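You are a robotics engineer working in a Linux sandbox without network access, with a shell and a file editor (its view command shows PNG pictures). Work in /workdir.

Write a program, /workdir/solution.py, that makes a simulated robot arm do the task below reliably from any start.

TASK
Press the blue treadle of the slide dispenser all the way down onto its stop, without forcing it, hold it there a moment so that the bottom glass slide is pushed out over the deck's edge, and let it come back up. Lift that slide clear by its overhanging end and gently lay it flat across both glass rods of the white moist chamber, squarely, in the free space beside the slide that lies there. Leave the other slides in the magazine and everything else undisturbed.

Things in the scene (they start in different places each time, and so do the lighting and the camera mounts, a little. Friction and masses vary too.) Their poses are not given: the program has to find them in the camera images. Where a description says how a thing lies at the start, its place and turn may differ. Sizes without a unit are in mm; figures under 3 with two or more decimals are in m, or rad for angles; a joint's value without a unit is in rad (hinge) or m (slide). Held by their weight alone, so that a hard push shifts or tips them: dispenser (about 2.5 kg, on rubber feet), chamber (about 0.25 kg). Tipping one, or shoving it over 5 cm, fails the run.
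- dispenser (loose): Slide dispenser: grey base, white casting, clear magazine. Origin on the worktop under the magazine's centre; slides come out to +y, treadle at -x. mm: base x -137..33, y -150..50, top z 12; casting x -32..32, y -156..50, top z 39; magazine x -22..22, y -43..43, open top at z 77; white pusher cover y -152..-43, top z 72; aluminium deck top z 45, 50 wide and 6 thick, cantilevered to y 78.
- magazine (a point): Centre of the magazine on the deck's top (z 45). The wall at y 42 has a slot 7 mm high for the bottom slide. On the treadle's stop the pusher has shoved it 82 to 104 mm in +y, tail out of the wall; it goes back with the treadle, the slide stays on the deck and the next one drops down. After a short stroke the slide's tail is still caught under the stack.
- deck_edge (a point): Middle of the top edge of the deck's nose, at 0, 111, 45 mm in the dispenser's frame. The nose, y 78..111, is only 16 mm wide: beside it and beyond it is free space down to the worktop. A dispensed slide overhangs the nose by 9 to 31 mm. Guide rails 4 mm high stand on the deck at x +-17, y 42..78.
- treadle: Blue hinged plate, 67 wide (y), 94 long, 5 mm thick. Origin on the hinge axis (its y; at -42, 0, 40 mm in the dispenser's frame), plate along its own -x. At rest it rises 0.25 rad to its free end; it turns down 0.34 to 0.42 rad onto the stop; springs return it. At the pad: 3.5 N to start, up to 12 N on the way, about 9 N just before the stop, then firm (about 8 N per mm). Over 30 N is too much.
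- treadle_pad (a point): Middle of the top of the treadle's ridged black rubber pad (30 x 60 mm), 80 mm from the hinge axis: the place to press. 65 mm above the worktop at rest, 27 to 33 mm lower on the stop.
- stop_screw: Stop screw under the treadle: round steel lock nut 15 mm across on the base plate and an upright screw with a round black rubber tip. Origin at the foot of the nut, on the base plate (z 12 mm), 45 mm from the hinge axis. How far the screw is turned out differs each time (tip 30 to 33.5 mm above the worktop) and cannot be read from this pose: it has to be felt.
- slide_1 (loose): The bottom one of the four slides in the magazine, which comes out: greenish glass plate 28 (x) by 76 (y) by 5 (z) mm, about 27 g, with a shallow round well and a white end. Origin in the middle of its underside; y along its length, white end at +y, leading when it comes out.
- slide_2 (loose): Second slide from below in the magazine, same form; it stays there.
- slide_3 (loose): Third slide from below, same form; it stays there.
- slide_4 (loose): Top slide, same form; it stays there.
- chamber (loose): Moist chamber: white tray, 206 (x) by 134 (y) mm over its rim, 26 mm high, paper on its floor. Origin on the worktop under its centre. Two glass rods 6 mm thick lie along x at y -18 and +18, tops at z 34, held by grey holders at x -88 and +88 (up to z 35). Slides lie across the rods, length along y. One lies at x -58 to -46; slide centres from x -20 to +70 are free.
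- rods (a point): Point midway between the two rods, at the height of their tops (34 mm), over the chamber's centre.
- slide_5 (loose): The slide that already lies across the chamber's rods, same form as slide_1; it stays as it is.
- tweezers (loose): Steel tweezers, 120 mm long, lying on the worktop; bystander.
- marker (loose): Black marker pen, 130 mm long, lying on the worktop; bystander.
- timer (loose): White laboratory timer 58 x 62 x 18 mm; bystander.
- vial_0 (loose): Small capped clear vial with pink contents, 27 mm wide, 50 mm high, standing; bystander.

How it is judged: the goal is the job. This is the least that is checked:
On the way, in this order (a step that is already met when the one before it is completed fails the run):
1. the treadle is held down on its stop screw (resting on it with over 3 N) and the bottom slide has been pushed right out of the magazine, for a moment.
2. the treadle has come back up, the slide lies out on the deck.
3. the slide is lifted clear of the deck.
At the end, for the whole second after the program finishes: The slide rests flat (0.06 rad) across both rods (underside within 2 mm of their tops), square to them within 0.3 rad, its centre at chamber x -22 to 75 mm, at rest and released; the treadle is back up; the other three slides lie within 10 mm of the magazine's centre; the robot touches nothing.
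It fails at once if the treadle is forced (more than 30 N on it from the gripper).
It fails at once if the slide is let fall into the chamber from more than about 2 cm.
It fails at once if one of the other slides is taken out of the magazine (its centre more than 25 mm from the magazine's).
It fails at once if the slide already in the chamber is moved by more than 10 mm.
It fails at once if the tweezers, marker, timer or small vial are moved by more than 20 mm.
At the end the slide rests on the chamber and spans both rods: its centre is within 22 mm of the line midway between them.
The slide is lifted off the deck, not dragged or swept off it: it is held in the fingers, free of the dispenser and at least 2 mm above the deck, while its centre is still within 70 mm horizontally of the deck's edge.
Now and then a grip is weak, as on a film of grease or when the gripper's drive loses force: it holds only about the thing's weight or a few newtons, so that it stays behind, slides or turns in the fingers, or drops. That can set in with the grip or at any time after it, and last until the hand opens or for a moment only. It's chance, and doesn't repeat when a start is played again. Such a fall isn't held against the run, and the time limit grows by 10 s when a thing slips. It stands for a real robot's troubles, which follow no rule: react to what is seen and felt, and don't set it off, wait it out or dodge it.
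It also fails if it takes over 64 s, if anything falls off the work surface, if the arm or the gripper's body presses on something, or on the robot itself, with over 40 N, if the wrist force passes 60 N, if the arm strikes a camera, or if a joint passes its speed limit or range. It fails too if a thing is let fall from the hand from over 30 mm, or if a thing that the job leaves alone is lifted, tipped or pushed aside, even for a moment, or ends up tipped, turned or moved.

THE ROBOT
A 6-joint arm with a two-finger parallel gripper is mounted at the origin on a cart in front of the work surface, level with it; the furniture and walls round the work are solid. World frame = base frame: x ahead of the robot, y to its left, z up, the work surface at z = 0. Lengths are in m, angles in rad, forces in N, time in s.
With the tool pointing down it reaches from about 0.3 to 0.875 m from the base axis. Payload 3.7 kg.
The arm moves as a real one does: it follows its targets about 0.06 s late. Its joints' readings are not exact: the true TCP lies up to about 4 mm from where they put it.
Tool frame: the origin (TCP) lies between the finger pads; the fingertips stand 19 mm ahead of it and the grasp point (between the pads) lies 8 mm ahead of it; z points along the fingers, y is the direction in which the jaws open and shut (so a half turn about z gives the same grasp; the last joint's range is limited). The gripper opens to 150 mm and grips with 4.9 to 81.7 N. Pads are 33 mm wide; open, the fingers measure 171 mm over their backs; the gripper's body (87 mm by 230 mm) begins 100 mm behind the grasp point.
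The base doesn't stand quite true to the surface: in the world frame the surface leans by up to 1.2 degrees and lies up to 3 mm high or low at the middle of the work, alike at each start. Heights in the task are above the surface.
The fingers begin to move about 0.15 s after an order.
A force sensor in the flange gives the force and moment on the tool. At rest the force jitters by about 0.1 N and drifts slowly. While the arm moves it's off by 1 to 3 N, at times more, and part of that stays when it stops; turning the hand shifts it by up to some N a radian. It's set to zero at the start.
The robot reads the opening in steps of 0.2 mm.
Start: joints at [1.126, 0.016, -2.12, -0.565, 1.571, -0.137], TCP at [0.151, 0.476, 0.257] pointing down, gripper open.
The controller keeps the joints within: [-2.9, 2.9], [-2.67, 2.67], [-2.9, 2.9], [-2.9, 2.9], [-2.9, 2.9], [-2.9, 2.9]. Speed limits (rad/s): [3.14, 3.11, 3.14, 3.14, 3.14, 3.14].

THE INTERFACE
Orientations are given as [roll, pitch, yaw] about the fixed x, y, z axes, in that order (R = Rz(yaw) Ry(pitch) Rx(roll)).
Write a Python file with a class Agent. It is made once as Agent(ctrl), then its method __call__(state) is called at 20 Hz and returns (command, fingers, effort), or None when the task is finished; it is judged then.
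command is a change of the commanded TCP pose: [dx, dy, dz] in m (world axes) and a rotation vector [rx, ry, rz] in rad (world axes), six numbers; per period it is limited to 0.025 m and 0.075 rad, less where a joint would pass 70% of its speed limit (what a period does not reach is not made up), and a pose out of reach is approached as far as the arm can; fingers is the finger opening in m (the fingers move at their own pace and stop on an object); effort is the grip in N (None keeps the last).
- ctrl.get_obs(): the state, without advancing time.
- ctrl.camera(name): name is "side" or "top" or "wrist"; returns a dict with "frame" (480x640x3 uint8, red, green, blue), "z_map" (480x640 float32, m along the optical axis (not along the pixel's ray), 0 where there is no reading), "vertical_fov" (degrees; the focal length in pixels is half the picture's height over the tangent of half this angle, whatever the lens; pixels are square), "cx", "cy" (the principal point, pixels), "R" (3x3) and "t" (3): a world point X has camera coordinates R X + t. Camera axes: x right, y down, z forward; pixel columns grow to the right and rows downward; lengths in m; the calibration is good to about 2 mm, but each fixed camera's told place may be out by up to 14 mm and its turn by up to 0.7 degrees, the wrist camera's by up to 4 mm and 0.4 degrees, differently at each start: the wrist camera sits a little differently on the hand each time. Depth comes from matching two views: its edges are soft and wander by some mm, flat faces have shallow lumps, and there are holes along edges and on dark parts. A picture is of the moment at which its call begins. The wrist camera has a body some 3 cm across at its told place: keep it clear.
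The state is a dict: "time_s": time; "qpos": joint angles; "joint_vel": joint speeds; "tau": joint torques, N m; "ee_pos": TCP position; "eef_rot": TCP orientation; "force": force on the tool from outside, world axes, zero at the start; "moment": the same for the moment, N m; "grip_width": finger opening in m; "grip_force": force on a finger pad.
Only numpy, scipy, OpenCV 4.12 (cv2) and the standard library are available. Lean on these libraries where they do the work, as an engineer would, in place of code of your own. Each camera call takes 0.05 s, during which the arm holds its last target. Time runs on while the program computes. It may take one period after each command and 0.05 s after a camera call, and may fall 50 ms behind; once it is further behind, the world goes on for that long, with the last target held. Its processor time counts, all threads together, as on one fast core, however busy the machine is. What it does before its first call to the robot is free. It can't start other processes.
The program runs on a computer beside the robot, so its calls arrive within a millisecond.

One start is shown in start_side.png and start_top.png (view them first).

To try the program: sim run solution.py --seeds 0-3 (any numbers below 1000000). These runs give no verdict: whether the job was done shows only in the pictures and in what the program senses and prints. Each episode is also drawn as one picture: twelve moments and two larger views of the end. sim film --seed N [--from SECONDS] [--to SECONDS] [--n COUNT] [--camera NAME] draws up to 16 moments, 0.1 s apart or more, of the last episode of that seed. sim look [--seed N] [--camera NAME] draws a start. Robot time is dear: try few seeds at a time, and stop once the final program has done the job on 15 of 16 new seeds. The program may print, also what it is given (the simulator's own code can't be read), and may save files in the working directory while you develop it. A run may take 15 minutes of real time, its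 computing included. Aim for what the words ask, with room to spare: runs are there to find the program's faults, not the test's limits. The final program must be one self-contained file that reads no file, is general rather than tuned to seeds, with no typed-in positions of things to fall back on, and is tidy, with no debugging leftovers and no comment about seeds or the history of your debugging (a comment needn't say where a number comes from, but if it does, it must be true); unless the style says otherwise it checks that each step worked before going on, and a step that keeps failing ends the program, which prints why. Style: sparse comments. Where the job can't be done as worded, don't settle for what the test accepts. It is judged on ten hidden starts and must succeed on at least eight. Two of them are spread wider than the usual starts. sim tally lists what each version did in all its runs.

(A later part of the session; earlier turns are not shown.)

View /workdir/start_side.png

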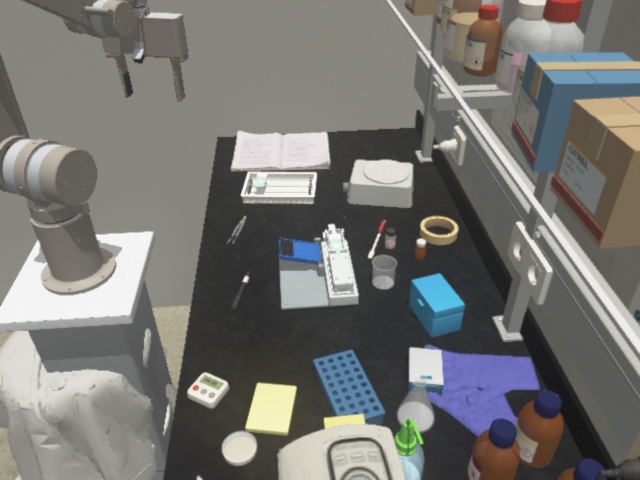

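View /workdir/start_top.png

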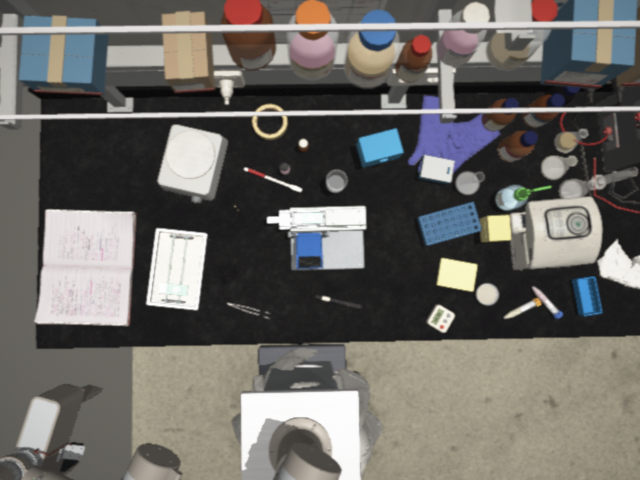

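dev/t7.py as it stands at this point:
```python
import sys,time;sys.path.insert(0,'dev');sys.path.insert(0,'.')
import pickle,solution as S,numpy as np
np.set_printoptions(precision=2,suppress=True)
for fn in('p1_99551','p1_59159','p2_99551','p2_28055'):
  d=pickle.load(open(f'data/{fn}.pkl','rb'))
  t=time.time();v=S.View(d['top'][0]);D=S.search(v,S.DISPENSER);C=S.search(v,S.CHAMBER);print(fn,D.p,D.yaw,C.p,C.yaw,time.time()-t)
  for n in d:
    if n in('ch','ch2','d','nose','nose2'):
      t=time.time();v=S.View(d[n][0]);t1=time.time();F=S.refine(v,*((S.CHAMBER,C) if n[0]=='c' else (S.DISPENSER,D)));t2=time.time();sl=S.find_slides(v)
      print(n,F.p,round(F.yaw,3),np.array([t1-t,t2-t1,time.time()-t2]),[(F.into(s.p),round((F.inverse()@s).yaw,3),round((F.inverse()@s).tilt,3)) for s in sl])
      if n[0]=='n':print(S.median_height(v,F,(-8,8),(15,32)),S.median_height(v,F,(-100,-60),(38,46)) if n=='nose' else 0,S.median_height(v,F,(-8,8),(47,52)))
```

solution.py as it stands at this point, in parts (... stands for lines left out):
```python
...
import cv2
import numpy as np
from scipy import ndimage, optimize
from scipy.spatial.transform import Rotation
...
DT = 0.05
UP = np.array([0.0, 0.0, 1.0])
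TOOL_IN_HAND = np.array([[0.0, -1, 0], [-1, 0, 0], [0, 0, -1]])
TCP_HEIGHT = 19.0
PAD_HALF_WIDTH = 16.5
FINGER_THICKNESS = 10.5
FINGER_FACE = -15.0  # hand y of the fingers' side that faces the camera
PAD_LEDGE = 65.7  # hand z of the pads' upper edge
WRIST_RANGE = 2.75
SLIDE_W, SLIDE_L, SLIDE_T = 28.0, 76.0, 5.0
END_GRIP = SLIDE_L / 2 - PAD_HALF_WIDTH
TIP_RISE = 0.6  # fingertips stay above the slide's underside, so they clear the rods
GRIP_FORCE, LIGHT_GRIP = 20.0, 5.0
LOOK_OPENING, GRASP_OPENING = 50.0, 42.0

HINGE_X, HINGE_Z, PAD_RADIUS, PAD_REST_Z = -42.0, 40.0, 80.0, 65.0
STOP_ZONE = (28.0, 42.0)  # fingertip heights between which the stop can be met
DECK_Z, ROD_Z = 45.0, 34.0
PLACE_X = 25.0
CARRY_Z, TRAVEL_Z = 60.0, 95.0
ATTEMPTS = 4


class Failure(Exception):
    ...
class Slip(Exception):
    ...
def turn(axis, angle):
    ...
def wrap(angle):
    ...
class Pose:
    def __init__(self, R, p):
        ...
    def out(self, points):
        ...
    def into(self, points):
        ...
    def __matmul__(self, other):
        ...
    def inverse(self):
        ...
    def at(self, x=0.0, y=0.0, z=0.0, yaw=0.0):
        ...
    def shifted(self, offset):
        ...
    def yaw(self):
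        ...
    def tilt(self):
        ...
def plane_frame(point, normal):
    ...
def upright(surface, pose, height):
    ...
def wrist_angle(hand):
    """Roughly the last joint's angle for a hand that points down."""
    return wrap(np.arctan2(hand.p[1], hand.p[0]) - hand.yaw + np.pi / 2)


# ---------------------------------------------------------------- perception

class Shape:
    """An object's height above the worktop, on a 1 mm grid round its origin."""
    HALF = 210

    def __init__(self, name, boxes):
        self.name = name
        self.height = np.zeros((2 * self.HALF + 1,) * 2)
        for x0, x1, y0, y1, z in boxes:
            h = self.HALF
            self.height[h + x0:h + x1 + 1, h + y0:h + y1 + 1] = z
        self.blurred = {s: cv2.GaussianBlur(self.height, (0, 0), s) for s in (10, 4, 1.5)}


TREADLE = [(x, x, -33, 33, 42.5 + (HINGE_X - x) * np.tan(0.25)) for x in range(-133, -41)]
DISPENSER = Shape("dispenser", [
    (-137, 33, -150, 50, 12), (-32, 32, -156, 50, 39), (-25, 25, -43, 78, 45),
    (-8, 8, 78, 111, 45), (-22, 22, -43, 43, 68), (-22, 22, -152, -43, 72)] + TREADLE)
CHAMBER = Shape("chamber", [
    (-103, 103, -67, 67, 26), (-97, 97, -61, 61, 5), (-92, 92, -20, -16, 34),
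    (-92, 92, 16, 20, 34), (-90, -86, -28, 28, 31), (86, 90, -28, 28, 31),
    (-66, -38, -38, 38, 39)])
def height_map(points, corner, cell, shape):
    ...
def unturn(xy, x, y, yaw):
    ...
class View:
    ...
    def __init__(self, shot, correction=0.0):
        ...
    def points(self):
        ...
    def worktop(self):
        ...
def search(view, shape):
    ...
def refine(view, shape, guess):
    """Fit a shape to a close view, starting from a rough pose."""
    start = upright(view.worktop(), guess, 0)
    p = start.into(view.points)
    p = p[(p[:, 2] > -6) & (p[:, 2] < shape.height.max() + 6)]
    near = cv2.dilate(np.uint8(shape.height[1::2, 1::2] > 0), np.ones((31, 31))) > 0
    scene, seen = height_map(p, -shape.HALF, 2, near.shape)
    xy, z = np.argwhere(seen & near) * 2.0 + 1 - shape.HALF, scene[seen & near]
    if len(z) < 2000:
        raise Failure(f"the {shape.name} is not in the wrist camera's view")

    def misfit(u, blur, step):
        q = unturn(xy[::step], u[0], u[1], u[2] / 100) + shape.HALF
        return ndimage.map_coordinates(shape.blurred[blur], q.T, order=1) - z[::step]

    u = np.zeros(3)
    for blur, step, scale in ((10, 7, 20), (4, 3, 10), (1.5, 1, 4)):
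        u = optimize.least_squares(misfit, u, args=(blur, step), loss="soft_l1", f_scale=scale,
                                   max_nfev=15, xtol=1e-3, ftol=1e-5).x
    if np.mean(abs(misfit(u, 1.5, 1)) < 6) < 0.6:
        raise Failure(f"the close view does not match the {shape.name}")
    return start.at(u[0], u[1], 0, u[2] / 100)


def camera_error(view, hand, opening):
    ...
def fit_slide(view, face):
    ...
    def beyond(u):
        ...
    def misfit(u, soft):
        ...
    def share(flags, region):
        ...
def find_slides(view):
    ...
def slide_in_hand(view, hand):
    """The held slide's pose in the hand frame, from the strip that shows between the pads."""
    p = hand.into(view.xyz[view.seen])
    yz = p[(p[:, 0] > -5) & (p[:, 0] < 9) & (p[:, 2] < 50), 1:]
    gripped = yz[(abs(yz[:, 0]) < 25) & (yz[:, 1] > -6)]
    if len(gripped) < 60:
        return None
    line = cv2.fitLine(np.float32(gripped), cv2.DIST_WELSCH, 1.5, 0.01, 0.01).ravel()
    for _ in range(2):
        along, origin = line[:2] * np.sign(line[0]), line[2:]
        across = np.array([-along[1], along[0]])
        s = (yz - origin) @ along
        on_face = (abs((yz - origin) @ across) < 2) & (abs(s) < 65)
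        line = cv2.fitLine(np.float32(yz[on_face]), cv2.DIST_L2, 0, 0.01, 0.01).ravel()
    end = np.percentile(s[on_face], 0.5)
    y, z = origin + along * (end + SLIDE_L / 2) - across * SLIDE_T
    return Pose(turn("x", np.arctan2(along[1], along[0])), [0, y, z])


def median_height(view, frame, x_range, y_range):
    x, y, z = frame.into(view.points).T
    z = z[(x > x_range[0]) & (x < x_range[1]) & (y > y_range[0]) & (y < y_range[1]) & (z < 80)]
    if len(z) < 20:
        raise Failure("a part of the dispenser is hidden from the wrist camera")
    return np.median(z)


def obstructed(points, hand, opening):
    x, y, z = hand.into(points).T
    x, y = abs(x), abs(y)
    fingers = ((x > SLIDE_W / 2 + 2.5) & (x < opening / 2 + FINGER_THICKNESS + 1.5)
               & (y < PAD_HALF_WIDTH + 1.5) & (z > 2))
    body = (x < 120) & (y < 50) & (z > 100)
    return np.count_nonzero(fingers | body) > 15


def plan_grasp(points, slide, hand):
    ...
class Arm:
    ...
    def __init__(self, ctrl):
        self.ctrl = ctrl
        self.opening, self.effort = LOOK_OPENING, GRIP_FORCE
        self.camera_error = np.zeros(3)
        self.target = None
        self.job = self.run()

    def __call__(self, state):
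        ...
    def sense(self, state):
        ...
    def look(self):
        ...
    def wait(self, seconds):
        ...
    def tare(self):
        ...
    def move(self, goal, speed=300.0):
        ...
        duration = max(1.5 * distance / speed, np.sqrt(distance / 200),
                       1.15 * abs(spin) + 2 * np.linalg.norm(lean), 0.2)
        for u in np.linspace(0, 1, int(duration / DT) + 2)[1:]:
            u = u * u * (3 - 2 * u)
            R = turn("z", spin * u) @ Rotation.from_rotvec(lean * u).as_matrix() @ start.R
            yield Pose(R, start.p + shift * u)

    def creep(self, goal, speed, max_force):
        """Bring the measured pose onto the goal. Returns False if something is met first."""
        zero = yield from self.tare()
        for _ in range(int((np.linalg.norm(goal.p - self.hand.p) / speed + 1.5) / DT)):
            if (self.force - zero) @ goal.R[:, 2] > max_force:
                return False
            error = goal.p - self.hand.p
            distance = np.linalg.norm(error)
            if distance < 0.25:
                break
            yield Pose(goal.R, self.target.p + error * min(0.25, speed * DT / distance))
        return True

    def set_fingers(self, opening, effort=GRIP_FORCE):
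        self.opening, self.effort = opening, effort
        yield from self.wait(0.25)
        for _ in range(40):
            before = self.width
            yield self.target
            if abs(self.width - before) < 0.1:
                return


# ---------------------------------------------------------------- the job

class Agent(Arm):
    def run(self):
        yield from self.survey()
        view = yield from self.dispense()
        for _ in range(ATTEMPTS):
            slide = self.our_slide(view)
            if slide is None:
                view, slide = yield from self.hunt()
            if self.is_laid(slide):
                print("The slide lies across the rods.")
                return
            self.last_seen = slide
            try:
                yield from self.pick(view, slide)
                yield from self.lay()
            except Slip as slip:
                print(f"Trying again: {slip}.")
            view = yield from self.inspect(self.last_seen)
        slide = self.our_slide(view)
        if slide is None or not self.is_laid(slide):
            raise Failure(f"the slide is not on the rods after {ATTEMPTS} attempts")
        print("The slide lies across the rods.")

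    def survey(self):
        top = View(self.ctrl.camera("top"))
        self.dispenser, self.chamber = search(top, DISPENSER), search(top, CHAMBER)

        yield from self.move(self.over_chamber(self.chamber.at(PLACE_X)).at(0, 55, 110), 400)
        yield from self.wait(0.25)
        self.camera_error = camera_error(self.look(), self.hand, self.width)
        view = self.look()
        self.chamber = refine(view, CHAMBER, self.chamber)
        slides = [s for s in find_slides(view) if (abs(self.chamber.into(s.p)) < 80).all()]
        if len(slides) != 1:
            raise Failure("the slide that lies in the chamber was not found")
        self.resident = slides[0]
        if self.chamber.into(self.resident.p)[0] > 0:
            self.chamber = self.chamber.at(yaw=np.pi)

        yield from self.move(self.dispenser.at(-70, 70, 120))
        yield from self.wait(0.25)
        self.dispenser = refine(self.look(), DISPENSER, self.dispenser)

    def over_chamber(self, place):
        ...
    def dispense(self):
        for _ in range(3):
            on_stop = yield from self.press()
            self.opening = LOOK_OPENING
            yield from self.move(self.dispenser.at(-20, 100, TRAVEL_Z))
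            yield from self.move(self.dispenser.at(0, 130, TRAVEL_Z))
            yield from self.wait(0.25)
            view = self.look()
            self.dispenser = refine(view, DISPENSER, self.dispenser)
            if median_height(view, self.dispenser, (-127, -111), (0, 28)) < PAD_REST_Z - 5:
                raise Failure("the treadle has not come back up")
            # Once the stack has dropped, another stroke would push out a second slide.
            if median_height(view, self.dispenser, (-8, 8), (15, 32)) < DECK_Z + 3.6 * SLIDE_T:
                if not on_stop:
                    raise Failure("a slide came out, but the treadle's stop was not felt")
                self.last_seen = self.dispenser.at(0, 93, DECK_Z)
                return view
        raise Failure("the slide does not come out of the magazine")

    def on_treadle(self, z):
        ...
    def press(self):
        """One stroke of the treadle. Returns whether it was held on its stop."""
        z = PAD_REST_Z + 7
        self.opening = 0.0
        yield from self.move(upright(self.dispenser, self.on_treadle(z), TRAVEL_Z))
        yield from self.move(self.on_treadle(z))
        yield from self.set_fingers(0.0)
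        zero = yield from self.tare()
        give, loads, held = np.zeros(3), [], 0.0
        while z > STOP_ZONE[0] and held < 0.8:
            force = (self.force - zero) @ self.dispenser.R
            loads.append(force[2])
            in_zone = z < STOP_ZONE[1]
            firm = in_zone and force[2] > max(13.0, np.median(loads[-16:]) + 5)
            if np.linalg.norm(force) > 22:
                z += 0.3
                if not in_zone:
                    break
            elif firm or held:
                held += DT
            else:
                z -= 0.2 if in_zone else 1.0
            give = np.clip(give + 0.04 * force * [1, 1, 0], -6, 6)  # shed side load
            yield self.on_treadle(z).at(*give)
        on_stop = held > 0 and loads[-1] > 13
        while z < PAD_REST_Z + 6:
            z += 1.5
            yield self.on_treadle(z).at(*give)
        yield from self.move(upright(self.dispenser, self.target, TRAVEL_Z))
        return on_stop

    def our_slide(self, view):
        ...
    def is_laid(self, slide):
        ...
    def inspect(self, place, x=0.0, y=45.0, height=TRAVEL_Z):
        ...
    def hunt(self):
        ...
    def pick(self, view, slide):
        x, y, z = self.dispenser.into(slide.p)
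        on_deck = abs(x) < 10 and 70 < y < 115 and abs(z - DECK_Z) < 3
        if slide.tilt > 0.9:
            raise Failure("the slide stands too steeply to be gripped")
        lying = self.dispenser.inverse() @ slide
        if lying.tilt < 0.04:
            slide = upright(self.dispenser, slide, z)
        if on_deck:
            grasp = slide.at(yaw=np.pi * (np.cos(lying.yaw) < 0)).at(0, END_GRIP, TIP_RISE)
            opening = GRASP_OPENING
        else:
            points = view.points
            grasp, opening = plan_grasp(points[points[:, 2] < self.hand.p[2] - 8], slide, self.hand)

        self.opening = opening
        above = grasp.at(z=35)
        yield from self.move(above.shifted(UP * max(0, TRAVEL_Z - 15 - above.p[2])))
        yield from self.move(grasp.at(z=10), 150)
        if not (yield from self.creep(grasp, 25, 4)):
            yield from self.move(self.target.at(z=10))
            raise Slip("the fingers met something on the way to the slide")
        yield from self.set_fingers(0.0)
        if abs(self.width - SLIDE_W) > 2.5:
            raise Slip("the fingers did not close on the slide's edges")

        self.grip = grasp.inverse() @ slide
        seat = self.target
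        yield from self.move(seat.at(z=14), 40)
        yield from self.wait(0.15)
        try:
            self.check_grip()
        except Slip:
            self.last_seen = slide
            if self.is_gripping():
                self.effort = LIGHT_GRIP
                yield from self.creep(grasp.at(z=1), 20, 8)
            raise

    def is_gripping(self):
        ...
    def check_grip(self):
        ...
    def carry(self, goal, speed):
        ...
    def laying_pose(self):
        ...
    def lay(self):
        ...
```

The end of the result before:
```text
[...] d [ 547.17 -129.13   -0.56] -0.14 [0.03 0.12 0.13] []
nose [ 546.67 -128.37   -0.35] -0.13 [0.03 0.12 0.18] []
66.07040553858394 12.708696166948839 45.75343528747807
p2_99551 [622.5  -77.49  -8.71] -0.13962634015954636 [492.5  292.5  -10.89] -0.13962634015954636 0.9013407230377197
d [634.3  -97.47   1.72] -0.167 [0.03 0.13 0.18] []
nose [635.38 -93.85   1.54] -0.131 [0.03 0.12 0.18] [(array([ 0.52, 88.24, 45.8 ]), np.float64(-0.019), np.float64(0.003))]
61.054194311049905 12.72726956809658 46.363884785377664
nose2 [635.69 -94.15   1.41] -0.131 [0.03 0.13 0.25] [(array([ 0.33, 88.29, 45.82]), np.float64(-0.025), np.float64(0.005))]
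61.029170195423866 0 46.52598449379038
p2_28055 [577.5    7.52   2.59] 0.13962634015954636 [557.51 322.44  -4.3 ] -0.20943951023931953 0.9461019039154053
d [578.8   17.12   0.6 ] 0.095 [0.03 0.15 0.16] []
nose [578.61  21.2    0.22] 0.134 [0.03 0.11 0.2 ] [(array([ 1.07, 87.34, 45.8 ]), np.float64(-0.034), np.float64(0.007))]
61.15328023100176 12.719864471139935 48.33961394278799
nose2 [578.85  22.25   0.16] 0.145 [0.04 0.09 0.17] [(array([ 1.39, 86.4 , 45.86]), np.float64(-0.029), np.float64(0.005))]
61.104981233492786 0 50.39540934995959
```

```bash
cd /workdir; python3 - <<'E'
s=open('solution.py').read()
s=s.replace("""(-8, 8, 78, 111, 45), (-22, 22, -43, 43, 68), (-22, 22, -152, -43, 72)] + TREADLE)""","""(-8, 8, 78, 111, 45), (-47, -37, -57, 57, 45), (-19, 19, -43, 43, 68),
    (-22, 22, -152, -43, 72)] + TREADLE)""")
s=s.replace("""    for blur, step, scale in ((10, 7, 20), (4, 3, 10), (1.5, 1, 4)):
        u = optimize.least_squares(misfit, u, args=(blur, step), loss="soft_l1", f_scale=scale,""","""    for blur, step, scale in ((10, 7, 30), (4, 3, 12), (1.5, 1, 5)):
        u = optimize.least_squares(misfit, u, args=(blur, step), loss="cauchy", f_scale=scale,""")
s=s.replace("""            self.dispenser = refine(view, DISPENSER, self.dispenser)
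            if median""","""            if median""")
open('solution.py','w').write(s)
E
python3 dev/t7.py | grep -v '^[0-9]'; cat solution.py dev/dbg.py > dev/run.py; sim run dev/run.py --seeds 1-2
```

```text
p1_99551 [622.5  -77.49  -8.71] -0.13962634015954636 [492.5  292.5  -10.89] -0.13962634015954636 1.3238067626953125
ch [504.36 275.23  -4.11] -0.125 [0.05 0.15 0.07] [(array([-49.2 ,   1.01,  34.49]), np.float64(-3.092), np.float64(0.006))]
ch2 [504.34 274.93  -4.15] -0.126 [0.03 0.13 0.16] [(array([-48.95,   0.86,  34.5 ]), np.float64(0.05), np.float64(0.006))]
d [633.7  -96.94   1.79] -0.161 [0.03 0.11 0.16] []
nose [633.62 -97.12   1.57] -0.167 [0.03 0.1  0.22] []
p1_59159 [ 557.48 -132.47    7.44] -0.1396263401595464 [442.5  327.5    2.29] -0.27925268031909267 0.9302554130554199
ch [434.34 326.65  -7.02] -0.269 [0.03 0.11 0.17] [(array([-54.68,  -1.02,  34.56]), np.float64(0.013), np.float64(0.005))]
ch2 [434.64 326.44  -6.94] -0.268 [0.03 0.13 0.14] [(array([-54.67,  -0.81,  34.54]), np.float64(0.012), np.float64(0.006))]
d [ 546.89 -129.06   -0.56] -0.14 [0.03 0.13 0.13] []
nose [ 545.88 -128.8    -0.34] -0.138 [0.03 0.11 0.19] []
p2_99551 [622.5  -77.49  -8.71] -0.13962634015954636 [492.5  292.5  -10.89] -0.13962634015954636 1.0060687065124512
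d [633.72 -96.85   1.7 ] -0.162 [0.03 0.14 0.18] []
nose [633.95 -95.16   1.54] -0.141 [0.03 0.12 0.17] [(array([ 0.84, 89.73, 45.8 ]), np.float64(-0.009), np.float64(0.003))]
nose2 [633.51 -96.7    1.41] -0.154 [0.03 0.1  0.21] [(array([ 0.07, 91.13, 45.82]), np.float64(-0.002), np.float64(0.005))]
p2_28055 [577.5    7.52   2.59] 0.13962634015954636 [557.51 322.44  -4.3 ] -0.20943951023931953 0.9014811515808105
d [578.17  17.4    0.59] 0.099 [0.03 0.12 0.14] []
nose [577.19  18.06   0.23] 0.105 [0.03 0.12 0.17] [(array([ 0.23, 90.3 , 45.8 ]), np.float64(-0.004), np.float64(0.007))]
nose2 [577.36  17.47   0.19] 0.108 [0.05 0.12 0.17] [(array([ 0.22, 90.98, 45.86]), np.float64(0.008), np.float64(0.005))]
seed 1: ran (27.97 s, 0.27 s of it while the program computed)
  peaks (forces smoothed over 0.04 s; joint_speed as a share of its limit): {'wrist_N': 14.84, 'joint_speed': 0.32}
  printed:
    /workdir/data/r_99551.pkl
    0.0 survey
    6.0 dispense
      press True zmin 36.6 [-2.04  0.53 14.27] max|F| 15.2 lat 5.5 pre [ 6.79  8.89  8.48  9.06  9.52  8.58  9.26  9.08  9.82 12.88]
      slide in D [-0.49 90.48 45.65] yaw -3.141 tilt 0.003
    14.8 pick
      18.6 grip [  0.   -32.96  -0.74] 0.007 w 27.6
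    18.6 lay
      19.2 grip [  0.   -49.96  -0.85] 0.007 w 27.6
      19.4 grip [  0.   -47.3   -0.83] 0.007 w 27.6
      19.7 grip [  0.   -20.99  -0.63] 0.007 w 27.6
      lay [25.23  0.04 34.51] tip 34.99 [ 0.   -0.06  0.22  0.21  0.3   0.44 -0.21  0.15 -0.29 -0.4  -0.27  0.01  1.16  1.4   2.1 ]
    24.8 inspect
      slide in C [24.97 -0.12 34.52] yaw 3.139 tilt 0.006
    The slide lies across the rods.
    26.6 
    camerr [1.68 0.49 0.47] q6max 2.1854762876762046
seed 2: ran (16.53 s, 0.28 s of it while the program computed)
  peaks (forces smoothed over 0.04 s; joint_speed as a share of its limit): {'wrist_N': 14.22, 'joint_speed': 0.33}
  printed:
    /workdir/data/r_59159.pkl
    0.0 survey
    6.7 dispense
      press False zmin 37.4 [-2.34  0.96 14.35] max|F| 14.6 lat 6.1 pre [ 6.43  6.89  8.08  8.1   8.57  8.67  8.37  8.74  8.85 11.1 ]
    Stopped: a slide came out, but the treadle's stop was not felt.
    15.2 
    camerr [-1.65  1.93 -1.19] q6max 2.4059991772804805
seed 1 drawn, picture: /workdir/pics/film_7_1.png
seed 2 drawn, picture: /workdir/pics/film_7_2.png
2 run
```

View /workdir/pics/film_7_1.png

```bash
cd /workdir; cat > dev/tr.py <<'E'
import sys;sys.path.insert(0,'.')
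import pickle,solution as S,numpy as np
np.set_printoptions(precision=2,suppress=True,linewidth=200)
d=pickle.load(open(sys.argv[1],'rb'));F=S.Pose(*d[sys.argv[2]]);a,b=map(float,sys.argv[3:5]);k=int(sys.argv[5])
T=[t for t in d['trace'] if a<=t[0]<=b]
for t in T[::k]: print('%.2f'%t[0],t[1],F.into(t[2]),F.into(t[3]),(t[4]-T[0][4])@F.R,'%.1f %.1f'%(t[5],t[6]))
E
python3 dev/tr.py data/r_59159.pkl D 8.3 12.8 2;  python3 dev/tr.py data/r_99551.pkl D 15.8 18.6 2
```

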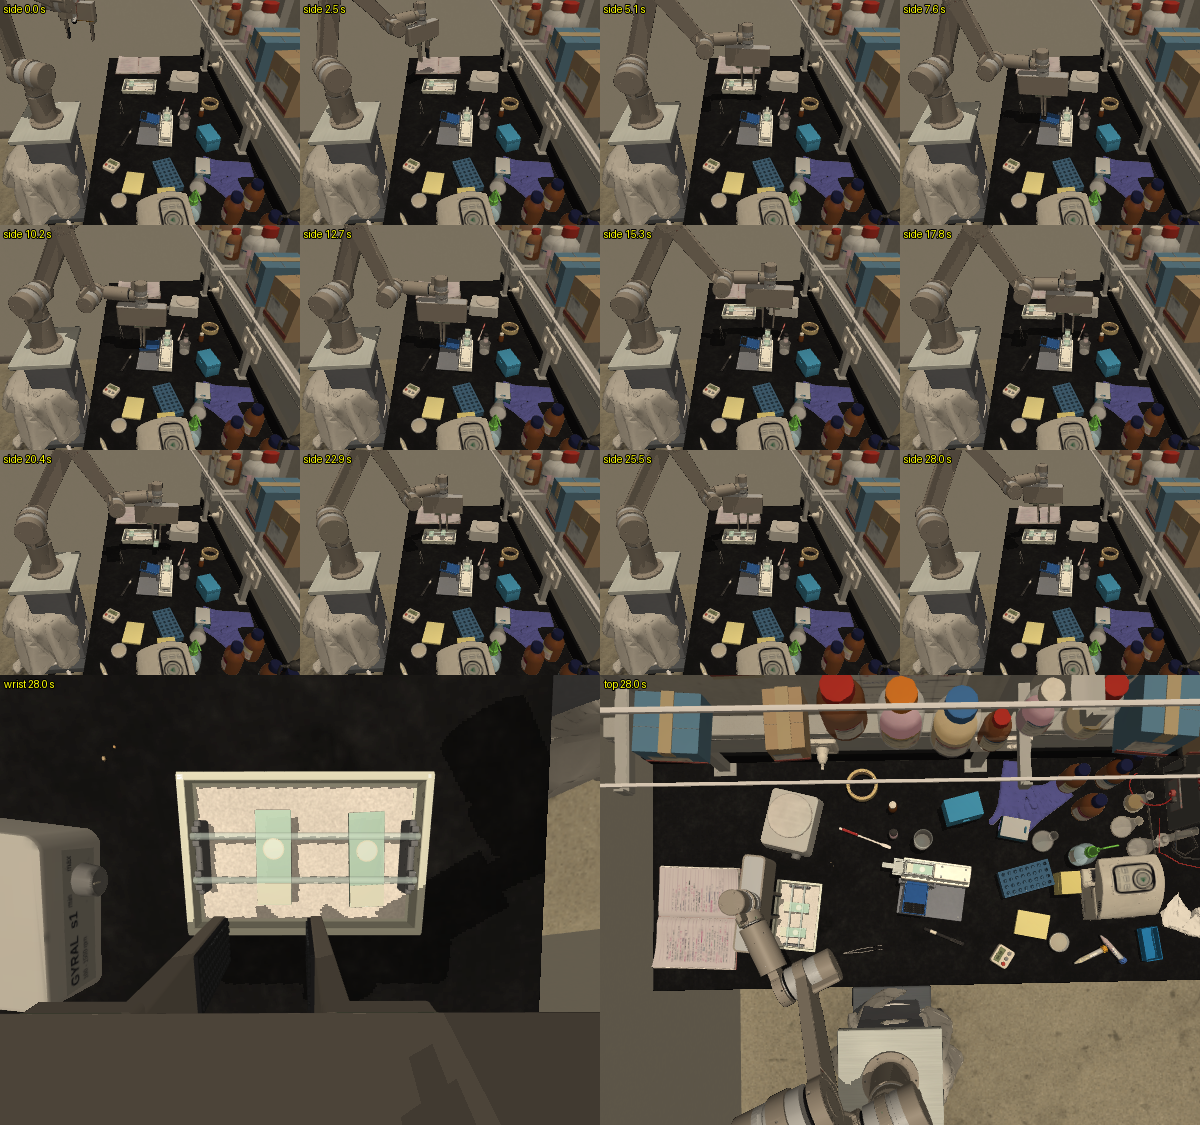

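```text
8.33 dispense/press/press [-114.82    0.36   73.05] [-116.17    0.     70.  ] [0. 0. 0.] 0.4 0.0
8.43 dispense/press/press [-114.51    0.28   72.47] [-116.92   -0.02   68.  ] [ 0.71 -0.22  0.37] 0.4 0.0
8.53 dispense/press/press [-116.12    0.76   69.51] [-117.6    -0.03   66.  ] [0.41 0.31 0.41] 0.4 0.0
8.63 dispense/press/press [-117.08    0.89   67.02] [-118.25   -0.04   64.  ] [ 0.21 -0.08  3.8 ] 0.4 1.5
8.73 dispense/press/press [-117.6     0.77   65.09] [-118.94    0.09   62.  ] [-0.31  1.75  4.64] 0.4 2.4
8.83 dispense/press/press [-118.15    0.79   63.15] [-119.51    0.19   60.  ] [-0.19  1.17  6.03] 0.4 2.5
8.93 dispense/press/press [-118.65    0.82   61.21] [-120.02    0.3    58.  ] [0.1  1.52 5.63] 0.4 2.6
9.03 dispense/press/press [-119.09    0.84   59.26] [-120.51    0.37   56.  ] [-0.83  0.76  5.73] 0.4 2.8
9.13 dispense/press/press [-119.5     0.85   57.31] [-120.93    0.39   54.  ] [-0.28  0.09  5.91] 0.4 2.9
9.23 dispense/press/press [-119.86    0.83   55.36] [-121.28    0.42   52.  ] [-0.15  0.5   6.31] 0.4 3.0
9.33 dispense/press/press [-120.15    0.82   53.4 ] [-121.58    0.42   50.  ] [-0.18  0.31  6.64] 0.4 3.1
9.43 dispense/press/press [-120.43    0.82   51.42] [-121.85    0.47   48.  ] [0.12 1.01 7.18] 0.4 3.1
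9.53 dispense/press/press [-120.65    0.83   49.45] [-122.06    0.47   46.  ] [-0.1  -0.23  7.09] 0.4 3.2
9.63 dispense/press/press [-120.81    0.82   47.49] [-122.21    0.47   44.  ] [-0.22  0.08  7.42] 0.4 3.4
9.73 dispense/press/press [-120.93    0.8    45.52] [-122.33    0.48   42.  ] [-0.79  0.09  8.29] 0.4 4.0
9.83 dispense/press/press [-121.      0.81   43.6 ] [-122.48    0.51   40.8 ] [-1.27  0.46  9.25] 0.4 4.5
9.93 dispense/press/press [-121.09    0.79   42.17] [-122.5     0.51   40.4 ] [ 0.02 -0.12  8.3 ] 0.4 4.3
10.03 dispense/press/press [-121.06    0.79   41.92] [-122.59    0.53   40.  ] [-1.01  0.39  9.17] 0.4 4.3
10.13 dispense/press/press [-121.08    0.8    41.69] [-122.66    0.54   39.6 ] [-0.61  0.04  8.77] 0.4 4.4
10.23 dispense/press/press [-121.08    0.8    41.35] [-122.73    0.51   39.2 ] [-0.76 -0.17  8.85] 0.4 4.4
10.33 dispense/press/press [-121.09    0.78   40.98] [-122.77    0.54   38.8 ] [-0.29  0.55  8.88] 0.4 4.4
10.43 dispense/press/press [-121.1     0.78   40.6 ] [-122.81    0.59   38.4 ] [-0.18  0.45  9.29] 0.4 4.5
10.53 dispense/press/press [-121.11    0.79   40.22] [-122.83    0.61   38.  ] [-0.13  0.31  8.58] 0.4 4.3
10.63 dispense/press/press [-121.1     0.78   39.84] [-122.83    0.61   37.6 ] [-0.29  0.21  8.3 ] 0.4 4.3
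10.73 dispense/press/press [-121.09    0.79   39.44] [-122.84    0.64   37.2 ] [-0.02  0.6   8.95] 0.4 4.4
10.83 dispense/press/press [-121.09    0.78   39.06] [-122.84    0.65   36.8 ] [-0.05  0.04  9.14] 0.4 4.4
10.93 dispense/press/press [-121.08    0.79   38.66] [-122.85    0.64   36.4 ] [-0.06  0.06  9.05] 0.4 4.4
11.03 dispense/press/press [-121.06    0.78   38.29] [-122.85    0.64   36.  ] [-0.02 -0.17  9.77] 0.4 4.8
11.13 dispense/press/press [-121.03    0.78   37.95] [-122.89    0.65   35.6 ] [-0.85  0.3  11.31] 0.4 5.6
11.23 dispense/press/press [-121.02    0.77   37.64] [-123.01    0.68   35.2 ] [-2.    0.62 13.12] 0.4 6.5
11.33 dispense/press/press [-121.01    0.78   37.39] [-123.2     0.74   35.2 ] [-2.07  0.73 14.57] 0.4 7.2
11.43 dispense/press/press [-121.04    0.79   37.4 ] [-123.31    0.77   35.2 ] [-0.87  0.65 13.65] 0.4 6.5
11.53 dispense/press/press [-121.05    0.78   37.45] [-123.37    0.78   35.2 ] [-0.47  0.09 13.11] 0.4 6.4
11.63 dispense/press/press [-121.05    0.79   37.46] [-123.4     0.77   35.2 ] [-0.52  0.12 12.99] 0.4 6.3
11.73 dispense/press/press [-121.05    0.78   37.48] [-123.44    0.75   35.2 ] [-0.11 -0.16 12.92] 0.4 6.2
11.83 dispense/press/press [-121.05    0.79   37.49] [-123.44    0.75   35.2 ] [ 0.08 -0.08 13.07] 0.4 6.2
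11.93 dispense/press/press [-121.07    0.78   37.49] [-123.45    0.74   35.2 ] [ 0.17  0.19 12.92] 0.4 6.2
12.03 dispense/press/press [-121.05    0.8    37.5 ] [-123.45    0.73   35.2 ] [ 0.24 -0.08 13.06] 0.4 6.2
12.13 dispense/press/press [-121.07    0.79   37.55] [-123.58    0.73   38.2 ] [ 0.79  0.   11.13] 0.4 5.5
12.23 dispense/press/press [-121.61    0.87   39.29] [-123.59    0.73   41.2 ] [ 5.92 -1.16  6.11] 0.4 2.7
12.33 dispense/press/press [-121.92    0.92   42.31] [-123.49    0.73   44.2 ] [ 4.91 -0.55  4.8 ] 0.4 2.4
12.43 dispense/press/press [-122.15    0.96   45.19] [-123.27    0.73   47.2 ] [ 4.06 -0.69  4.21] 0.4 2.2
12.53 dispense/press/press [-122.76    1.09   47.77] [-122.94    0.73   50.2 ] [ 3.83 -0.72  2.4 ] 0.4 1.7
12.63 dispense/press/press [-122.79    1.1    50.68] [-122.5     0.73   53.2 ] [ 3.45 -0.57  2.56] 0.4 1.5
12.73 dispense/press/press [-122.55    1.03   53.64] [-121.94    0.73   56.2 ] [3.67 0.74 2.01] 0.4 1.3
15.80 pick/creep [ -1.39 112.22  54.84] [ -0.37 111.94  55.01] [0. 0. 0.] 42.1 0.0
15.90 pick/creep [ -0.55 112.35  55.56] [ -0.28 111.85  52.51] [-0.31 -0.14  0.16] 42.1 0.0
16.00 pick/creep [  0.27 112.43  54.3 ] [ -0.47 111.72  50.02] [-0.26 -0.75  0.48] 42.1 0.0
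16.10 pick/creep [  0.46 112.46  51.72] [ -0.86 111.53  47.56] [-0.2  -0.73  0.59] 42.1 0.0
16.20 pick/creep [ -0.3  112.45  48.74] [ -1.07 111.29  45.94] [-0.76 -0.11  0.49] 42.1 0.0
16.30 pick/creep [ -1.11 112.43  46.46] [ -0.85 111.06  45.6 ] [-0.23  0.51  0.19] 42.1 0.0
16.40 pick/creep [ -1.17 112.14  45.9 ] [ -0.51 110.93  45.75] [ 0.16 -0.22  0.26] 42.1 0.0
16.50 pick/creep [ -0.89 111.75  46.02] [ -0.26 111.    45.89] [-0.18 -0.22  0.21] 42.1 0.0
16.60 pick/creep [ -0.1  111.67  46.55] [ -0.37 111.16  45.81] [-0.15  0.03  0.3 ] 42.1 0.0
16.70 pick/creep [  0.   111.68  46.6 ] [ -0.63 111.32  45.62] [-0.67  0.04  0.4 ] 42.1 0.0
16.80 pick/creep [ -0.   111.69  46.61] [ -0.88 111.46  45.44] [-0.46 -0.    0.3 ] 42.1 0.0
16.90 pick/creep [ -0.21 111.66  46.47] [ -1.07 111.62  45.31] [0.06 0.04 0.33] 42.1 0.0
17.00 pick/creep [ -0.8  111.62  46.06] [ -0.99 111.8   45.36] [-0.32 -0.01  0.59] 42.1 0.0
17.10 pick/creep [ -0.9  111.6   45.99] [ -0.79 111.98  45.49] [-0.25 -0.06  0.43] 42.1 0.0
17.20 pick/creep [ -0.95 111.87  45.99] [ -0.57 112.08  45.62] [-0.12 -0.04  0.28] 42.1 0.0
17.30 pick/creep [ -0.76 112.19  46.11] [ -0.4  112.01  45.71] [-0.45 -0.02  0.23] 42.1 0.0
17.40 pick/creep [ -0.24 112.33  46.39] [ -0.47 111.85  45.68] [-0.03 -0.3   0.16] 42.1 0.0
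17.50 pick/creep [ -0.15 112.32  46.45] [ -0.65 111.68  45.58] [-0.02 -0.09  0.  ] 42.1 0.0
17.60 pick/set_fingers/wait [ -0.15 112.32  46.46] [ -0.74 111.59  45.53] [ 0.01 -0.22  0.25] 42.1 0.0
17.70 pick/set_fingers/wait [ -0.15 112.32  46.44] [ -0.74 111.59  45.53] [0.   0.06 0.  ] 42.1 0.0
17.80 pick/set_fingers/wait [ -0.24 112.3   46.38] [ -0.74 111.59  45.53] [-0.34  0.01  0.07] 38.2 0.0
17.90 pick/set_fingers [ -0.41 112.31  46.27] [ -0.74 111.59  45.53] [0.16 0.17 0.69] 27.6 20.0
18.00 pick/move [ -0.42 112.31  46.26] [ -0.74 111.59  46.75] [0.19 0.23 1.2 ] 27.6 20.0
18.10 pick/move [ -0.88 112.27  46.36] [ -0.74 111.59  49.74] [ 0.53  0.04 -0.32] 27.6 20.0
18.20 pick/move [ -1.69 112.18  48.57] [ -0.74 111.59  53.49] [ 0.57 -0.25 -0.09] 27.6 20.0
18.30 pick/move [ -1.65 112.13  52.9 ] [ -0.74 111.59  56.98] [ 0.32  0.24 -0.64] 27.6 20.0
18.40 pick/move [ -0.92 112.15  57.45] [ -0.74 111.59  59.21] [ 0.59 -0.24 -0.46] 27.6 20.0
18.50 pick/wait [ -0.47 112.16  60.26] [ -0.74 111.59  59.53] [-0.54 -0.15  0.06] 27.6 20.0
18.60 pick/wait [ -0.47 112.14  60.69] [ -0.74 111.59  59.53] [-0.48 -0.03 -0.83] 27.6 20.0
```

```bash
cd /workdir; python3 - <<'E'
s=open('solution.py').read()
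def rep(a,b):
    global s
    assert s.count(a)==1,a
    s=s.replace(a,b)
def between(a,b,new):
    global s
    i=s.index(a);j=s.index(b,i) if b else len(s)
    s=s[:i]+new+s[j:]
rep("STOP_ZONE = (28.0, 42.0)","STOP_ZONE = (26.0, 42.0)")
rep("""    p = hand.into(view.xyz[view.seen])
    yz =""","""    p = hand.into(view.points)
    yz =""")
rep("""    end = np.percentile(s[on_face], 0.5)
""","""    s = np.sort(s[on_face & (s < 5)])
    gaps = np.flatnonzero(s[5:] - s[:-5] > 3)  # things beyond a gap only line up by chance
    end = s[gaps[-1] + 5 if len(gaps) else 2] - 0.5
""")
between("def obstructed","def obstructed",'''def clear_height(points, table, start, goal):
    """The least height at which fingers and slide pass over all that lies between two poses."""
    points = points[table.into(points)[:, 2] > CARRY_Z - 12]
    height = CARRY_Z
    for u in np.linspace(0.1, 1, 10):
        pose = Pose(start.R @ turn("z", u * wrap(goal.yaw - start.yaw)),
                    start.p + u * (goal.p - start.p))
        x, y, _ = pose.into(points).T
        under = table.into(points[(abs(x) < 35) & (abs(y) < 60)])[:, 2]
        if len(under) > 10:
            height = max(height, np.percentile(under, 95) + 12)
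    return height


def free_spot(points, around):
    """The nearest pose like a given one on the worktop with room for slide and fingers."""
    cell, half = 4, 60
    heights, seen = height_map(around.into(points), -half * cell, cell, (2 * half,) * 2)
    seen_near = cv2.morphologyEx(np.uint8(seen), cv2.MORPH_CLOSE, np.ones((4, 4))) > 0
    blocked = np.uint8(~seen_near | (abs(cv2.blur(heights, (2, 2))) > 1.5))
    free = (np.argwhere(cv2.dilate(blocked, np.ones((21, 31)), borderValue=1) == 0) - half) * cell
    if not len(free):
        raise Failure("there is no free spot to put the slide down")
    return around.at(*free[np.argmin(np.hypot(*free.T))])


''')
rep("""        self.job = self.run()
""","""        self.holding = False
        self.job = self.run()
""")
between("    def creep","    def set_fingers",'''    def creep(self, goal, speed, max_force):
        """Bring the measured pose down onto the goal. Returns False if something is met first."""
        zero = yield from self.tare()
        for _ in range(int((np.linalg.norm(goal.p - self.hand.p) / speed + 1) / DT)):
            if self.holding and not self.is_gripping():
                raise Slip("the slide left the fingers")
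            if (self.force - zero) @ goal.R[:, 2] > max_force:
                yield self.target.at(z=speed * DT)
                return False
            error = goal.into(self.hand.p)
            if abs(error[2]) < 0.3 and np.hypot(*error[:2]) < 0.7:
                break
            step = np.clip(-error * [0.12, 0.12, 0.25], -speed * DT, speed * DT)
            yield Pose(goal.R, self.target.p + goal.R @ step)
        return True

    def is_gripping(self):
        return abs(self.width - SLIDE_W) < 2.5

''')
rep("""            except Slip as slip:
                print(f"Trying again: {slip}.")
""","""            except Slip as slip:
                print(f"Trying again: {slip}.")
                if self.holding and self.is_gripping():
                    yield from self.put_down()
            self.holding = False
""")
rep("""        self.chamber = refine(view, CHAMBER, self.chamber)
        slides""","""        self.chamber = refine(view, CHAMBER, self.chamber)
        self.scene = self.below_hand(view)
        slides""")
rep("""        self.dispenser = refine(self.look(), DISPENSER, self.dispenser)
""","""        view = self.look()
        self.dispenser = refine(view, DISPENSER, self.dispenser)
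        self.scene = np.r_[self.scene, self.below_hand(view)]

    def below_hand(self, view):
        points = view.points[::2]
        return points[self.hand.into(points)[:, 2] < -8]
""")
between("        give, loads, held","        while z < PAD_REST_Z + 6",'''        give, loads, hold, held = np.zeros(3), [], None, 0.0
        while z > STOP_ZONE[0] and held < 1.0:
            force = (self.force - zero) @ self.dispenser.R
            load = force[2]
            loads.append(load)
            if np.linalg.norm(force) > (25 if hold else 21):
                break
            if hold:
                z += np.clip(0.03 * (load - hold), -0.1, 0.3)
                held += DT
            elif z > STOP_ZONE[1]:
                z -= 1.0
            elif load > np.clip(np.median(loads[-30:]) + 5, 13, 17):
                hold = load + 2
            else:
                z -= 0.2
            give = np.clip(give + 0.04 * force * [1, 1, 0], -6, 6)  # shed side load
            yield self.on_treadle(z).at(*give)
        on_stop = held > 0.5 and np.median(loads[-10:]) > hold - 3
''')
between("        else:\n            points = view.points","        self.opening = opening\n        above",'''        else:
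            grasp, opening = plan_grasp(self.below_hand(view), slide, self.hand)

''')
rep("np.count_nonzero(fingers | body) > 15","np.count_nonzero(fingers | body) > 10")
rep("70 < y < 115","76 < y < 115")
between("        yield from self.move(grasp.at(z=10), 150)",None,'''        yield from self.move(grasp.at(z=8), 150)
        if not (yield from self.creep(grasp, 10, 3)):
            yield from self.move(self.target.at(z=10))
            raise Slip("the fingers met something on the way to the slide")
        yield from self.set_fingers(0.0)
        if not self.is_gripping():
            raise Slip("the fingers did not close on the slide's edges")

        self.grip = grasp.inverse() @ slide
        # Draw away from the magazine's wall, or up the slope that a fallen slide lies at.
        draw = 3 if on_deck else 50 * grasp.R[2, 1]
        yield from self.move(self.target.at(0, draw, 14), 40)
        yield from self.wait(0.15)
        try:
            self.check_grip()
        except Slip:
            self.last_seen = slide
            if self.is_gripping():
                self.effort = LIGHT_GRIP
                yield from self.creep(grasp.at(z=1), 12, 6)
            raise
        self.holding = True

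    def check_grip(self):
        """Update the slide's pose in the hand, and raise Slip if it cannot be laid like that."""
        view = self.look()
        grip = slide_in_hand(view, self.hand) if self.is_gripping() else None
        self.grip = grip or self.grip
        self.last_seen = self.hand @ self.grip
        if grip is None:
            raise Slip("the slide left the fingers")
        if grip.tilt > 0.1:
            raise Slip("the slide turned in the fingers")
        return view

    def carry(self, goal, speed):
        for step, target in enumerate(self.move(goal, speed)):
            yield target
            if step % 4 == 3 or not self.is_gripping():
                self.check_grip()

    def laying_pose(self):
        return self.over_chamber(self.chamber.at(PLACE_X, 0, ROD_Z)) @ self.grip.inverse()

    def lay(self):
        height = clear_height(self.scene, self.chamber, self.target, self.laying_pose())
        yield from self.carry(upright(self.chamber, self.target, height), 100)
        yield from self.carry(upright(self.chamber, self.laying_pose(), height), 200)
        yield from self.wait(0.2)
        self.chamber = refine(self.check_grip(), CHAMBER, self.chamber)
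        yield from self.carry(self.laying_pose().at(z=8), 60)
        yield from self.wait(0.1)
        self.check_grip()
        seat = self.laying_pose()
        clear = yield from self.creep(seat.at(z=2), 8, 2.5)
        if clear and (yield from self.creep(seat.at(z=-2.5), 2, 1.5)):
            print("The rods were not felt; letting go at their height.")
        self.last_seen = self.hand @ self.grip

    def put_down(self):
        """Lay a slide that has turned in the fingers on the worktop, to grip it afresh."""
        height = TRAVEL_Z + 40
        yield from self.move(upright(self.chamber, self.target, height), 150)
        spot = free_spot(self.scene, upright(self.chamber, self.target, 0))
        for goal in (spot.at(z=height), None):
            if not self.is_gripping():
                break
        yield from self.move(spot.at(z=height), 200)
        yield from self.wait(0.15)
        view = self.look()
        grip = slide_in_hand(view, self.hand) if self.is_gripping() else None
        if grip is None:
            return
        self.last_seen = spot = upright(view.worktop(), spot, 0)
        pitch = np.arctan2(grip.R[2, 1], grip.R[1, 1])
        side = np.sign(pitch)
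        spine = grip.out([[0, y, SLIDE_T / 2] for y in np.arange(-SLIDE_L / 2, SLIDE_L / 2)])
        pivot = spine[np.argsort(np.maximum(abs(spine[:, 1]) - PAD_HALF_WIDTH, -spine[:, 2]))[:8]].mean(0)
        reach = np.linalg.norm(grip.out([0, -side * SLIDE_L / 2, SLIDE_T / 2]) - pivot)
        lean = np.clip(abs(pitch) - 0.7, 0, 0.6)

        def swung(share):
            """The low end stays on the worktop while the slide swings down about it."""
            slope = (abs(pitch) - lean) * share
            R = turn("x", -side * lean * share)
            p = [0, side * (reach * np.cos(slope) - SLIDE_L / 2), reach * np.sin(slope) + 2.5]
            p = p - R @ pivot
            p[2] = max(p[2], 2.5 + PAD_HALF_WIDTH * np.sin(lean * share))
            return spot @ Pose(R, p)

        yield from self.move(swung(1).shifted(8 * UP), 150)
        self.effort = LIGHT_GRIP
        zero = yield from self.tare()
        yield from self.move(swung(1), 20)
        for share in np.linspace(1, 0, int(10 + 35 * abs(pitch))):
            if not self.is_gripping() or (self.force - zero)[2] > 12:
                break
            yield swung(share)
        yield from self.wait(0.15)
''')
rep("""        for goal in (spot.at(z=height), None):
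            if not self.is_gripping():
                break
        yield from self.move(spot.at(z=height), 200)
""","""        for target in self.move(spot.at(z=height), 200):
            if not self.is_gripping():
                return
            self.last_seen = self.hand
            yield target
""")
open('solution.py','w').write(s)
E
cat solution.py dev/dbg.py > dev/run.py; sim run dev/run.py --seeds 2-7
```

```text
seed 2: ran (29.02 s, 0.57 s of it while the program computed)
  peaks (forces smoothed over 0.04 s; joint_speed as a share of its limit): {'wrist_N': 15.75, 'joint_speed': 0.33}
  printed:
    /workdir/data/r_59159.pkl
    0.0 survey
    6.9 dispense
      press True zmin 37.1 [-0.78  0.67 16.27] max|F| 16.5 lat 6.9 pre [ 9.21  9.09  9.21  9.38 11.41 14.9  14.57 15.67 15.88 16.08]
      slide in D [-0.9  87.44 46.12] yaw -3.134 tilt 0.003
    15.9 pick
      18.9 grip [  0.   -21.17  -0.61] 0.007 w 27.6
    18.9 lay
      lay [25.03  0.13 34.59] tip 35.0 [ 0.    0.13  0.04  0.02 -0.07 -0.02 -0.08  0.29  0.28  0.18 -0.02  0.03  1.34  1.85  2.29]
    25.9 inspect
      slide in C [24.22  0.27 34.51] yaw 0.002 tilt 0.005
    The slide lies across the rods.
    27.6 
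    camerr [-1.67  1.89 -1.26] q6max 2.4059991772804805
seed 3: ran (26.82 s, 0.47 s of it while the program computed)
  peaks (forces smoothed over 0.04 s; joint_speed as a share of its limit): {'wrist_N': 15.88, 'joint_speed': 0.32}
  printed:
    /workdir/data/r_28055.pkl
    0.0 survey
    6.2 dispense
      press True zmin 36.7 [-0.86  0.93 16.27] max|F| 16.4 lat 6.2 pre [ 9.34  9.31  9.44  9.64 11.78 15.58 14.6  15.59 15.61 15.98]
      slide in D [-0.48 89.37 45.56] yaw 0.003 tilt 0.005
    15.1 pick
      18.1 grip [  0.   -20.99  -0.57] 0.007 w 27.6
    18.1 lay
      lay [25.26 -0.06 34.54] tip 35.0 [ 0.    0.34  0.18  0.05  0.13  0.01  0.25  0.31  0.1   0.12 -0.02  0.88  1.06  1.82  2.  ]
    23.6 inspect
      slide in C [25.52 -0.55 34.45] yaw -3.137 tilt 0.004
    The slide lies across the rods.
    25.4 
    camerr [-1.09 -1.24  1.14] q6max 2.278277716957023
seed 4: ran (27.72 s, 0.57 s of it while the program computed)
  peaks (forces smoothed over 0.04 s; joint_speed as a share of its limit): {'wrist_N': 16.61, 'joint_speed': 0.32}
  printed:
    /workdir/data/r_84724.pkl
    0.0 survey
    6.0 dispense
      press True zmin 34.6 [-0.65  0.68 17.53] max|F| 17.6 lat 5.8 pre [ 9.76  9.96 10.2  10.26 12.35 16.11 15.79 16.81 17.22 17.04]
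      slide in D [-0.31 97.8  45.73] yaw 0.005 tilt 0.006
    15.5 pick
      18.5 grip [  0.   -20.88  -0.68] 0.007 w 27.6
    18.5 lay
      lay [25.2  -0.12 34.53] tip 35.02 [ 0.    0.08  0.17  0.07  0.1   0.33  0.04  0.1   0.13 -0.03  0.17  0.52  1.5   1.69  2.12]
    24.5 inspect
      slide in C [25.22 -1.19 34.42] yaw -0.000 tilt 0.004
    The slide lies across the rods.
    26.3 
    camerr [-1.06 -2.14 -3.13] q6max 1.9152302978465001
seed 5: ran (26.19 s, 0.29 s of it while the program computed)
  peaks (forces smoothed over 0.04 s; joint_speed as a share of its limit): {'wrist_N': 15.77, 'joint_speed': 0.32}
  printed:
    /workdir/data/r_91926.pkl
    0.0 survey
    5.3 dispense
      press True zmin 32.6 [-1.03  0.73 16.3 ] max|F| 16.4 lat 6.1 pre [ 9.27  9.88  9.93  9.94 12.1  15.4  15.02 15.6  15.55 15.87]
      slide in D [ -0.24 103.82  46.11] yaw -3.140 tilt 0.008
    15.4 pick
      18.3 grip [  0.   -20.81  -0.57] 0.007 w 27.6
    18.3 lay
      lay [25.24 -0.1  34.63] tip 35.03 [ 0.    0.02 -0.16 -0.11 -0.26 -0.29 -0.38 -0.18 -0.19 -0.31 -0.92  0.69  0.98  1.74  1.93]
    23.1 inspect
      slide in C [24.44 -0.23 34.48] yaw 0.005 tilt 0.004
    The slide lies across the rods.
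    24.8 
    camerr [-2.   -3.98 -2.17] q6max 2.1231319668838906
seed 6: ran (27.49 s, 0.54 s of it while the program computed)
  peaks (forces smoothed over 0.04 s; joint_speed as a share of its limit): {'wrist_N': 15.79, 'joint_speed': 0.28}
  printed:
    /workdir/data/r_21028.pkl
    0.0 survey
    5.9 dispense
      press True zmin 34.5 [-0.31  0.7  16.09] max|F| 16.3 lat 6.7 pre [ 9.16  9.6   9.85 10.16 12.12 15.71 14.75 15.91 16.05 16.26]
      slide in D [-0.06 96.39 45.36] yaw 0.013 tilt 0.004
    15.6 pick
      18.5 grip [  0.   -21.81  -0.7 ] 0.007 w 27.6
    18.5 lay
      lay [25.24 -0.05 34.44] tip 34.94 [ 0.   -0.2  -0.21 -0.03 -0.43 -0.39 -0.67 -0.61 -0.43 -0.28 -0.24  0.58  1.34  2.01  2.54]
    24.4 inspect
      slide in C [24.86 -0.69 34.44] yaw -0.000 tilt 0.004
    The slide lies across the rods.
    26.1 
    camerr [-2.21 -1.01  2.9 ] q6max 1.7306159521540956
seed 7: ran (27.15 s, 0.6 s of it while the program computed)
  peaks (forces smoothed over 0.04 s; joint_speed as a share of its limit): {'wrist_N': 16.01, 'joint_speed': 0.33}
  printed:
    /workdir/data/r_45502.pkl
    0.0 survey
    5.8 dispense
      press True zmin 34.1 [-0.77 -0.13 16.14] max|F| 16.3 lat 6.8 pre [ 9.46  9.57  9.74  9.72 11.45 14.62 14.09 15.45 15.48 16.14]
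      slide in D [-0.28 98.85 45.94] yaw -3.135 tilt 0.006
    15.8 pick
      18.6 grip [  0.   -21.96  -0.6 ] 0.006 w 27.6
    18.6 lay
      lay [25.3   0.06 34.61] tip 35.01 [ 0.   -0.09 -0.1  -0.09 -0.14 -0.04 -0.12  0.1  -0.17 -0.19  0.09  1.02  1.68  2.46  2.69]
    24.1 inspect
      slide in C [24.79 -0.45 34.42] yaw -0.001 tilt 0.007
    The slide lies across the rods.
    25.8 
    camerr [ 0.09 -0.68  0.43] q6max 2.295834842787946
seed 2 drawn, picture: /workdir/pics/film_13_2.png
seed 3 drawn, picture: /workdir/pics/film_13_3.png
seed 4 drawn, picture: /workdir/pics/film_13_4.png
seed 5 drawn, picture: /workdir/pics/film_13_5.png
seed 6 drawn, picture: /workdir/pics/film_13_6.png
seed 7 drawn, picture: /workdir/pics/film_13_7.png
6 run
```

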